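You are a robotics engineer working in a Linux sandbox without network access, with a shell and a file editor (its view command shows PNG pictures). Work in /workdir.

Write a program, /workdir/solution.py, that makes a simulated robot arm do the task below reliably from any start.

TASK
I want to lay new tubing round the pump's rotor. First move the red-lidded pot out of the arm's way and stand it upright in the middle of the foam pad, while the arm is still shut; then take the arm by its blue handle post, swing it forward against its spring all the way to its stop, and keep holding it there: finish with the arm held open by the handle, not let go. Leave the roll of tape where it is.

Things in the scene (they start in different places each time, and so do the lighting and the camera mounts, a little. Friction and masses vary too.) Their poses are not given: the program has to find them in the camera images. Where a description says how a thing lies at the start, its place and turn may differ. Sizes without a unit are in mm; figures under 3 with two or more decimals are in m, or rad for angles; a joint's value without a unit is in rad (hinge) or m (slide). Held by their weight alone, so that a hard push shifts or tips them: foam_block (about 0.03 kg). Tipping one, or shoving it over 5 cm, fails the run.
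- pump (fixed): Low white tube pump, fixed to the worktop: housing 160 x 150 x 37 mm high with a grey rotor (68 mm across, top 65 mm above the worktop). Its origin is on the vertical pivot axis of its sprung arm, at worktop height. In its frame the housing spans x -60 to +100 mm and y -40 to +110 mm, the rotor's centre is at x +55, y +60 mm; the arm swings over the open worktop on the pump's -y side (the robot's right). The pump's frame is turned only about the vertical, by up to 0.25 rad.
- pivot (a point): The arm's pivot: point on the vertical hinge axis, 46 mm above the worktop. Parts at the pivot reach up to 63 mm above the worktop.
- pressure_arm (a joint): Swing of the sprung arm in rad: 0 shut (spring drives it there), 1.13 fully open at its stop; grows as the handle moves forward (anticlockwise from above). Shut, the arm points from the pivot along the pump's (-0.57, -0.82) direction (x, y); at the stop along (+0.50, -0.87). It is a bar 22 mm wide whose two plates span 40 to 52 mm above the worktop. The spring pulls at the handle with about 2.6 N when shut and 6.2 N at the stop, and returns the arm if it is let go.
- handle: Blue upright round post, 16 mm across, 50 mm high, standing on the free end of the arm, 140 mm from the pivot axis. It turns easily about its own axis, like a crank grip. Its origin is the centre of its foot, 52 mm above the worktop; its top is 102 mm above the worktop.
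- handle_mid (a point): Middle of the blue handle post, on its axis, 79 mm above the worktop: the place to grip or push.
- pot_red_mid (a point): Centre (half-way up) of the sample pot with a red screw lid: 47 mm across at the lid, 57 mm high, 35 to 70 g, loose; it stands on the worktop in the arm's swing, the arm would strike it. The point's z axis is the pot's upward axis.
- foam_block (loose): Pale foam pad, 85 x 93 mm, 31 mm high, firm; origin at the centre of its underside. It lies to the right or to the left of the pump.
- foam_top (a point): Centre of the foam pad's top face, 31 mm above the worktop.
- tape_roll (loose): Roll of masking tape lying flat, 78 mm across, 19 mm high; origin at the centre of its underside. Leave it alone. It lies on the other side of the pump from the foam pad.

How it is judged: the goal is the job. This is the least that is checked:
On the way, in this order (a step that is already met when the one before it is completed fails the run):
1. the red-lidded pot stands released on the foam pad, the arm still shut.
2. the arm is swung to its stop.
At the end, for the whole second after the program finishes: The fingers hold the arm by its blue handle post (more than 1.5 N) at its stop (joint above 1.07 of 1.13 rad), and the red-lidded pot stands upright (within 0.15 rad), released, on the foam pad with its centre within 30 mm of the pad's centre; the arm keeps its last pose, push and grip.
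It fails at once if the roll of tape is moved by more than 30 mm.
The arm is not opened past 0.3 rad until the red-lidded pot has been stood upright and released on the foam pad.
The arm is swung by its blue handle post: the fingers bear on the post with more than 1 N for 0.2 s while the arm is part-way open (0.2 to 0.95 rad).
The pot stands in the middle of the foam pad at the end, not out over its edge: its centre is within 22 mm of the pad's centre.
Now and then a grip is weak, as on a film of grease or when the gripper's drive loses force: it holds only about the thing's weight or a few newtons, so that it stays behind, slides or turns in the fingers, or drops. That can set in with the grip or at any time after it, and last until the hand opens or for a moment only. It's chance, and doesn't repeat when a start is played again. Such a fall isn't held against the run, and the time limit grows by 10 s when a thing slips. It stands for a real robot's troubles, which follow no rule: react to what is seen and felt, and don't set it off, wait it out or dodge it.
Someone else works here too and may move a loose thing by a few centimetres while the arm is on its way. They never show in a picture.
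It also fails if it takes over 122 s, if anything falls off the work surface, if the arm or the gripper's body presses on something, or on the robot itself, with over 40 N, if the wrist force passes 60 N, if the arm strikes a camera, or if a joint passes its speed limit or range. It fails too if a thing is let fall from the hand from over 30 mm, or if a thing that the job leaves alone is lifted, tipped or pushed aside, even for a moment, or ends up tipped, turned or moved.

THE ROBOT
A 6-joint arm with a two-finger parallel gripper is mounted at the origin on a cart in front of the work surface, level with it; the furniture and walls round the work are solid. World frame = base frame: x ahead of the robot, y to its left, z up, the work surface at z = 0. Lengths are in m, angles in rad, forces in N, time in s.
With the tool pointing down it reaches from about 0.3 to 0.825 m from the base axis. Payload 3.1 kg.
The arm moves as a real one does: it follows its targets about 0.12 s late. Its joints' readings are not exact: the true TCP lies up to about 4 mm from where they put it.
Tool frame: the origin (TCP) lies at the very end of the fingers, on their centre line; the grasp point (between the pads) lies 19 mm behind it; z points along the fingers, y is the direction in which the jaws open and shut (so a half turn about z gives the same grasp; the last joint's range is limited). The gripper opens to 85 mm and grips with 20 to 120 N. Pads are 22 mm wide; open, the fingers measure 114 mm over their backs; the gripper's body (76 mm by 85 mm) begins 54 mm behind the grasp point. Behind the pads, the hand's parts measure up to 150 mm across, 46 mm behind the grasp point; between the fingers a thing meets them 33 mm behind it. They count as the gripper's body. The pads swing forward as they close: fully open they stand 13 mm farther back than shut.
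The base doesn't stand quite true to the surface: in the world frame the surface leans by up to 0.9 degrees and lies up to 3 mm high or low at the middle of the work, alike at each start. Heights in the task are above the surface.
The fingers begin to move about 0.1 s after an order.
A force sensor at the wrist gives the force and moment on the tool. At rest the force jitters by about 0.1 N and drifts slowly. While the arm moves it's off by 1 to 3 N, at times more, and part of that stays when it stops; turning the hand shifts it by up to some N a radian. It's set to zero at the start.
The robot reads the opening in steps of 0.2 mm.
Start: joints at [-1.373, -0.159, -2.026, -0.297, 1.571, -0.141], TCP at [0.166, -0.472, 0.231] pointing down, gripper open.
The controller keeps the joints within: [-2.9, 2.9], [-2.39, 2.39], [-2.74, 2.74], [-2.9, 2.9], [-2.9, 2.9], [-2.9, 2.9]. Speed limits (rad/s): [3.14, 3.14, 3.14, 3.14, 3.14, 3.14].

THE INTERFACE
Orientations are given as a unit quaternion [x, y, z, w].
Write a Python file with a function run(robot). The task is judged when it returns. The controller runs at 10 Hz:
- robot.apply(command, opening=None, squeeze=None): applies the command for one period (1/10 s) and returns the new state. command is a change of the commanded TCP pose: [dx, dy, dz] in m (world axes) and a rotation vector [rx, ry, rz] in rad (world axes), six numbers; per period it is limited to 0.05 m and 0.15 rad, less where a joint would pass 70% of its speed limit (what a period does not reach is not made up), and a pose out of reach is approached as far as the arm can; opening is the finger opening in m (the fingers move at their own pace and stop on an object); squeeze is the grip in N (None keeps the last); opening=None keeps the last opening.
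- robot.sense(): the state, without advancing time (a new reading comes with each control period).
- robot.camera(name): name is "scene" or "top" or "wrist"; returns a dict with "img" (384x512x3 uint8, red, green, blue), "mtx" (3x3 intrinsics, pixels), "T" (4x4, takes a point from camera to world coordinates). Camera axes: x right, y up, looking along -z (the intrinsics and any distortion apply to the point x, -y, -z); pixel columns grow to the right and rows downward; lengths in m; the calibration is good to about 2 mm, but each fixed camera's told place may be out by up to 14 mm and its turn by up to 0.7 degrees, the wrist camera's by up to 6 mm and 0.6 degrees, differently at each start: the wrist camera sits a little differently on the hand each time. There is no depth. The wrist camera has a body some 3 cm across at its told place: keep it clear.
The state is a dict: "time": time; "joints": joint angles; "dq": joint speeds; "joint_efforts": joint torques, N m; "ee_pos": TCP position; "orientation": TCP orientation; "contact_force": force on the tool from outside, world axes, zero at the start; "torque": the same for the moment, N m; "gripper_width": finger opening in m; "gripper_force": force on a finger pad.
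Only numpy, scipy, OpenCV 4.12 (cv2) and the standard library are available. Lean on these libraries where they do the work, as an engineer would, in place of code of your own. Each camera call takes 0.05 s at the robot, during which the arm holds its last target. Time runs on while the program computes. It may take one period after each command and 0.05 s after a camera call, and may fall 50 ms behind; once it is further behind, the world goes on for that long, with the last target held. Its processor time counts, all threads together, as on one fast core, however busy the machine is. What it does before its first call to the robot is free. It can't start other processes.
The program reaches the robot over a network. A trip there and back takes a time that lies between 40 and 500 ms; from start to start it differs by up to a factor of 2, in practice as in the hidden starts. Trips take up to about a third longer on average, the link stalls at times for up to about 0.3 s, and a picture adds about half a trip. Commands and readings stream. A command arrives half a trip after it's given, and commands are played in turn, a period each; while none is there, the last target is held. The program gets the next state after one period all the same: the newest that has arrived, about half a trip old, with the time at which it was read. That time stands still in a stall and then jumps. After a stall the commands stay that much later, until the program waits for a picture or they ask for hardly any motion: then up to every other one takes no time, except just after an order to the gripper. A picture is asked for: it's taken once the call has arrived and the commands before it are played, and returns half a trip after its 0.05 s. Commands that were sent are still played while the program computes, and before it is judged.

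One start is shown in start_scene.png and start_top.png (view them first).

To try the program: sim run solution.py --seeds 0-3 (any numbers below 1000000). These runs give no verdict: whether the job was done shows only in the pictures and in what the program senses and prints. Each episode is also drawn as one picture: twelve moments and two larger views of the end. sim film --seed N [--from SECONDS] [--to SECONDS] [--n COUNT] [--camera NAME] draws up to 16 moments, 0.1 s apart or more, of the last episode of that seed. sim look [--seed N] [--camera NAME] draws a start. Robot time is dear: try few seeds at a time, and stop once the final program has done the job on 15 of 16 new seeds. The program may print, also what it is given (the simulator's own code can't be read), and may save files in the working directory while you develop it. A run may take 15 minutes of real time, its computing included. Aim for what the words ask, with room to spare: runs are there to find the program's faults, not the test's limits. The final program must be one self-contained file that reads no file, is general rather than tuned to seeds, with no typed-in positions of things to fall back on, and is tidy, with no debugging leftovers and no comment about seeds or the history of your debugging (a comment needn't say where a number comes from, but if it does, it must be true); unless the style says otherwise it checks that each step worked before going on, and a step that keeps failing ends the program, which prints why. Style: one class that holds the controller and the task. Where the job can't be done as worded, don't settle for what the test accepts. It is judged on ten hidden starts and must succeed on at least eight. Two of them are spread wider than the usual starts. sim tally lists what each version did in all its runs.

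View /workdir/start_scene.png

View /workdir/start_top.png

```bash
cd /workdir; ls -la; sim --help; sim run --help; sim film --help; sim look --help; nproc; python3 -V
```

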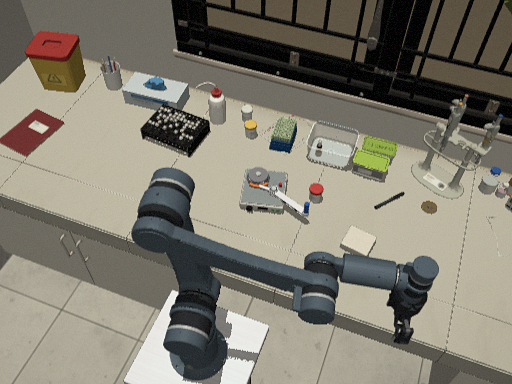

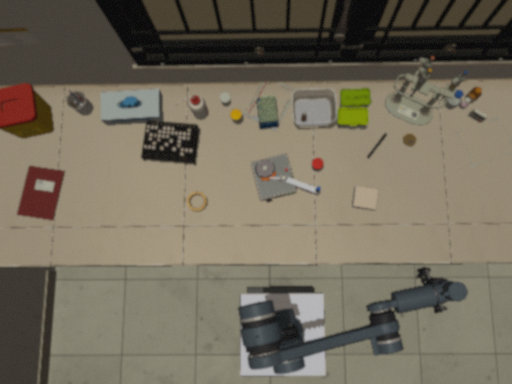

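```text
total 624
drwxr-xr-x  3 agent agent   4096 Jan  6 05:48 .
drwxr-xr-x 23 root  root    4096 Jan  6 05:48 ..
drwxr-xr-x  2 agent agent   4096 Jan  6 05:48 pics
-rw-r--r--  1 agent agent 352506 Jan  1  1970 start_scene.png
-rw-r--r--  1 agent agent 268484 Jan  1  1970 start_top.png
usage: sim [-h] {run,look,film,tally} ...

positional arguments:
  {run,look,film,tally}

options:
  -h, --help            show this help message and exit
usage: sim run [-h] [--seeds SEEDS] [--film] program

positional arguments:
  program

options:
  -h, --help     show this help message and exit
  --seeds SEEDS
  --film
usage: sim film [-h] [--seed SEED] [--from START] [--to STOP] [--n N]
                [--camera CAMERA]

options:
  -h, --help       show this help message and exit
  --seed SEED
  --from START
  --to STOP
  --n N
  --camera CAMERA
usage: sim look [-h] [--seed SEED] [--camera CAMERA]

options:
  -h, --help       show this help message and exit
  --seed SEED
  --camera CAMERA
4
Python 3.13.15
```

```bash
cd /workdir; for s in 0 1 2 3 4 5 6 7; do sim look --seed $s --camera top; done; sim look --seed 0 --camera wrist; sim look --seed 1; ls pics; sim tally; python3 -c "import cv2,scipy,numpy;print(cv2.__version__,scipy.__version__,numpy.__version__)"; pip list 2>/dev/null
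```

```text
picture: /workdir/pics/look_1.png
picture: /workdir/pics/look_2.png
picture: /workdir/pics/look_3.png
picture: /workdir/pics/look_4.png
picture: /workdir/pics/look_5.png
picture: /workdir/pics/look_6.png
picture: /workdir/pics/look_7.png
picture: /workdir/pics/look_8.png
picture: /workdir/pics/look_9.png
picture: /workdir/pics/look_10.png
look_1.png
look_10.png
look_2.png
look_3.png
look_4.png
look_5.png
look_6.png
look_7.png
look_8.png
look_9.png
no runs yet
4.12.0 1.16.1 2.3.5
```

```bash
cd /workdir; python3 -c "
import cv2,numpy as np
im=[cv2.imread(f'pics/look_{i}.png') for i in range(1,11)]
print([i.shape for i in im])
im=[cv2.resize(i,(512,384)) for i in im]
cv2.imwrite('m.png',np.vstack([np.hstack(im[i:i+3]) for i in (0,3,6)]))
"
```

View /workdir/m.png

```text
[(384, 512, 3), (384, 512, 3), (384, 512, 3), (384, 512, 3), (384, 512, 3), (384, 512, 3), (384, 512, 3), (384, 512, 3), (384, 512, 3), (384, 512, 3)]
```

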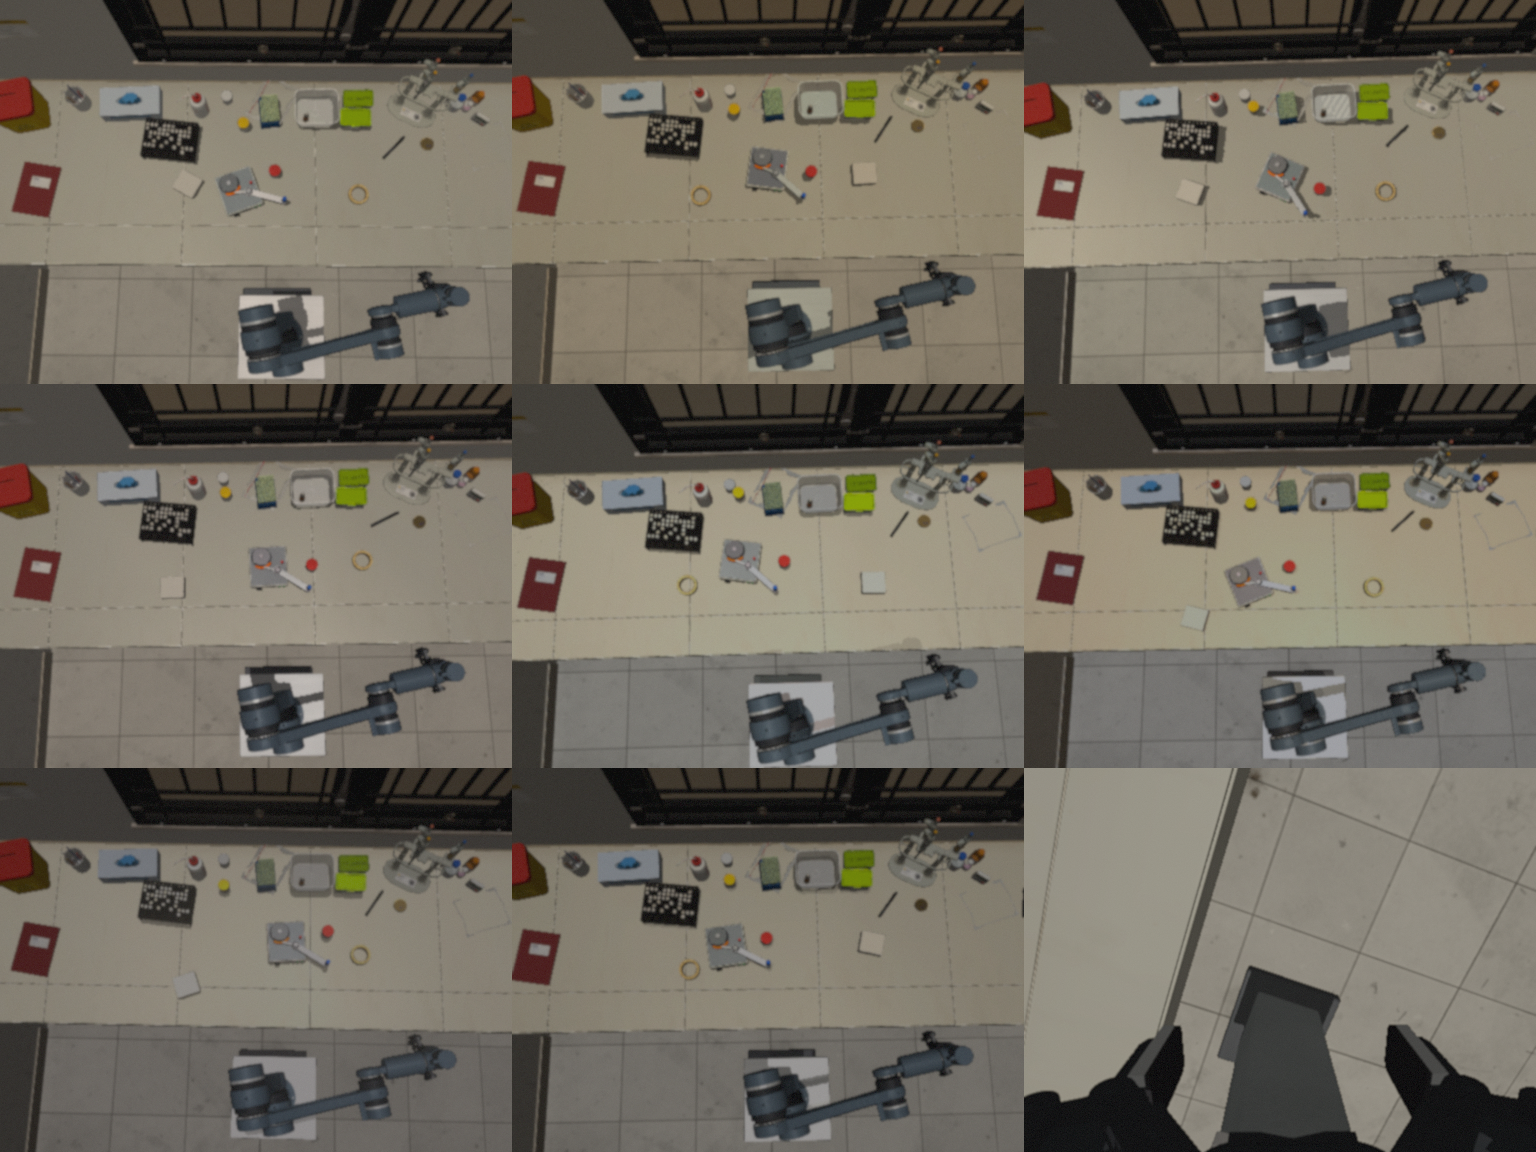

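```bash
cd /workdir; mkdir -p d; cat > probe.py <<'E'
import numpy as np, pickle, time
from scipy.spatial.transform import Rotation as R
np.set_printoptions(precision=4,suppress=True)
def run(robot):
    s=robot.sense(); print(s)
    out={}
    for n in ("scene","top","wrist"):
        c=robot.camera(n); out[n]=c; print(n,c.keys(),c['mtx'],c['T'],robot.sense()['time'])
    T=np.eye(4);T[:3,:3]=R.from_quat(s['orientation']).as_matrix();T[:3,3]=s['ee_pos']
    print(T); print(np.linalg.inv(T)@out['wrist']['T'])
    pickle.dump(out,open('d/p0.pkl','wb'))
E
sim run probe.py --seeds 0; ls d pics
```

```text
seed 0: ran (3.02 s)
  peaks (forces smoothed over 0.04 s; joint_speed as a share of its limit): {'wrist_N': 1.17, 'joint_speed': 0.01}
  printed:
    {'time': 0.0, 'joints': array([-1.3743, -0.1533, -2.0328, -0.2893,  1.5722, -0.141 ]), 'dq': array([ 0.0001,  0.024 , -0.0265,  0.0159,  0.    , -0.0001]), 'joint_efforts': array([  0.0486, -13.8406,  18.209 ,  -4.445 ,   0.0048,   0.0036]), 'ee_pos': array([ 0.1651, -0.4678,  0.2236]), 'orientation': array([ 0.8158, -0.5783, -0.0065, -0.0072]), 'contact_force': array([0., 0., 0.]), 'torque': array([-0.0001, -0.0009,  0.0006]), 'gripper_force': 0.0, 'gripper_width': 0.08541}
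    scene dict_keys(['img', 'mtx', 'T']) [[523.8937   0.     252.5516]
     [  0.     523.8937 192.1144]
     [  0.       0.       1.    ]] [[ 0.332   0.7537 -0.5672 -0.4616]
     [-0.9426  0.2427 -0.2293 -0.3671]
     [-0.0352  0.6108  0.791   1.4218]
     [ 0.      0.      0.      1.    ]] 0.4
    top dict_keys(['img', 'mtx', 'T']) [[469.5211   0.     267.2994]
     [  0.     469.5211 191.1256]
     [  0.       0.       1.    ]] [[-0.0031  0.984  -0.1784  0.224 ]
     [-1.     -0.0039 -0.0038  0.046 ]
     [-0.0044  0.1784  0.984   1.8221]
     [ 0.      0.      0.      1.    ]] 0.9917
    wrist dict_keys(['img', 'mtx', 'T']) [[337.5329   0.     252.3526]
     [  0.     337.5329 192.8368]
     [  0.       0.       1.    ]] [[-0.944   0.3167  0.093   0.1899]
     [-0.33   -0.9018 -0.279  -0.5362]
     [-0.0045 -0.2941  0.9558  0.3642]
     [ 0.      0.      0.      1.    ]] 1.55
    [[ 0.3311 -0.9436 -0.0024  0.1651]
     [-0.9434 -0.3311  0.0193 -0.4678]
     [-0.019  -0.0041 -0.9998  0.2236]
     [ 0.      0.      0.      1.    ]]
    [[-0.0011  0.9612  0.2759  0.0701]
     [ 1.      0.001   0.0006 -0.0013]
     [ 0.0004  0.2759 -0.9612 -0.142 ]
     [ 0.      0.      0.      1.    ]]
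1 run
d:
p0.pkl

pics:
look_1.png
look_10.png
look_2.png
look_3.png
look_4.png
look_5.png
look_6.png
look_7.png
look_8.png
look_9.png
```

```bash
cd /workdir; cat > probe.py <<'E'
import numpy as np, pickle, time, cv2
from scipy.spatial.transform import Rotation as R
np.set_printoptions(precision=4,suppress=True)
def down(yaw): return R.from_euler('z',yaw)*R.from_euler('x',np.pi)
def back(c,u,v,z):
    K=c['mtx'];T=c['T'];d=T[:3,:3]@np.array([(u-K[0,2])/K[0,0],-(v-K[1,2])/K[1,1],-1]);return T[:3,3]+d*(z-T[2,3])/d[2]
def run(robot):
    log=[];pics=[]
    for i in range(5): s=robot.apply(np.zeros(6)); log.append((s,None))
    p=s['ee_pos'].copy(); r=R.from_quat(s['orientation'])
    def go(q,yaw,v=0.25):
        nonlocal p,r
        q=np.array(q,float);dr=(down(yaw)*r.inv()).as_rotvec();dp=q-p
        n=int(max(np.linalg.norm(dp)/v,np.linalg.norm(dr)/0.9)*15)+3
        a=np.diff(0.5-0.5*np.cos(np.linspace(0,np.pi,n+1)))
        for k in a:
            p=p+dp*k
            log.append((robot.apply(np.r_[dp*k,dr*k]),p))
        r=down(yaw)
        for i in range(7): log.append((robot.apply(np.zeros(6)),p))
        s=log[-1][0]
        print(s['time'],p,s['ee_pos']-p,(R.from_quat(s['orientation'])*r.inv()).as_rotvec(),s['contact_force'],s['joints'])
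    def snap(n='wrist'):
        c=robot.camera(n);c['s']=robot.sense();c['name']=n;pics.append(c);return c
    top=snap('top');snap('scene')
    pot=back(top,275,171,.057);h=back(top,286,200,.1);pad=back(top,188,184,.03);print(pot,h,pad)
    go([.45,-.3,.3],0);snap()
    go([.52,0,.3],0);snap()
    go([pad[0],pad[1],.25],0);snap()
    go([pad[0],pad[1],.12],0);snap()
    go([pot[0],pot[1],.15],0);snap()
    go([pot[0],pot[1],.15],1.5);snap()
    go([pot[0],pot[1],.15],-1.5);snap()
    go([h[0],h[1],.15],-1.5);snap()
    for i in range(12): log.append((robot.apply(np.zeros(6),opening=0.0,squeeze=20),p)); print(log[-1][0]['gripper_width'],log[-1][0]['gripper_force'])
    snap(); snap('top');snap('scene')
    pickle.dump((log,pics),open('d/p1.pkl','wb'))
E
sim run probe.py --seeds 0; python3 -c "
import pickle,cv2,numpy as np
log,pics=pickle.load(open('d/p1.pkl','rb'))
im=[c['img'][...,::-1] for c in pics[2:]]
cv2.imwrite('m.png',np.vstack([np.hstack(im[i:i+3]) for i in (0,3,6)]))
"
```

View /workdir/m.png

```text
seed 0: ran (36.0 s)
  peaks (forces smoothed over 0.04 s; joint_speed as a share of its limit): {'wrist_N': 3.43, 'joint_speed': 0.29}
  printed:
    [0.6227 0.023  0.057 ] [ 0.5025 -0.0166  0.1   ] [0.5784 0.3616 0.03  ]
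    4.5083 [ 0.45 -0.3   0.3 ] [ 0.0023 -0.002   0.0075] [-0.0024 -0.02    0.0043] [-1.4957 -0.6233 -0.8137] [-0.7233 -0.0805 -1.7486 -0.1138  1.5823 -0.7274]
    8.0083 [ 0.52 -0.    0.3 ] [ 0.001  -0.0024  0.0074] [-0.0029 -0.0182  0.0037] [-1.4638 -0.6505 -0.3682] [-0.1398 -0.1499 -1.8118 -0.1096  1.5705 -0.1435]
    11.7917 [0.5784 0.3616 0.25  ] [ 0.0013 -0.0038  0.0078] [-0.0034 -0.0191  0.0014] [-1.2273 -0.5987 -0.6998] [ 0.4535  0.3506 -1.4028 -0.1983  1.5594  0.452 ]
    14.125 [0.5784 0.3616 0.12  ] [ 0.0014 -0.0035  0.0084] [-0.0038 -0.0192  0.0016] [-1.4992 -0.3277 -0.4229] [ 0.4539  0.4829 -1.6044 -0.5322  1.559   0.4523]
    17.7333 [0.6227 0.023  0.15  ] [ 0.0012 -0.0053  0.0088] [-0.0058 -0.0204 -0.0004] [-1.6389 -0.5102 -0.8964] [-0.083   0.2865 -1.7867 -0.5233  1.5667 -0.0826]
    21.7667 [0.6227 0.023  0.15  ] [ 0.0012 -0.0032  0.0076] [ 0.0183 -0.0053  0.0022] [-0.8198 -1.6737 -0.4861] [-0.0882  0.292  -1.772  -0.4969  1.5895 -1.5904]
    28.3917 [0.6227 0.023  0.15  ] [ 0.0011 -0.0037  0.0075] [-0.0187  0.0027  0.0024] [ 0.0899  0.0003 -0.484 ] [-0.0749  0.2962 -1.7634 -0.4875  1.552   1.4227]
    30.8417 [ 0.5025 -0.0166  0.15  ] [ 0.0021 -0.0021  0.0078] [-0.0179  0.0025  0.0034] [ 0.1818  0.049  -0.2893] [-0.1683 -0.0404 -2.1466 -0.5359  1.5527  1.3283]
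    0.08541 0.0
    0.08541 0.0
    0.08541 0.0
    0.08541 0.0
    0.083001 0.0
    0.068547 0.0
    0.054093 0.0
    0.036135 0.0
    0.022995 0.0
    0.007227000000000001 0.0
    0.000438 0.0
    0.0 0.0
seed 0 drawn, picture: /workdir/pics/film_2_0.png
1 run
```

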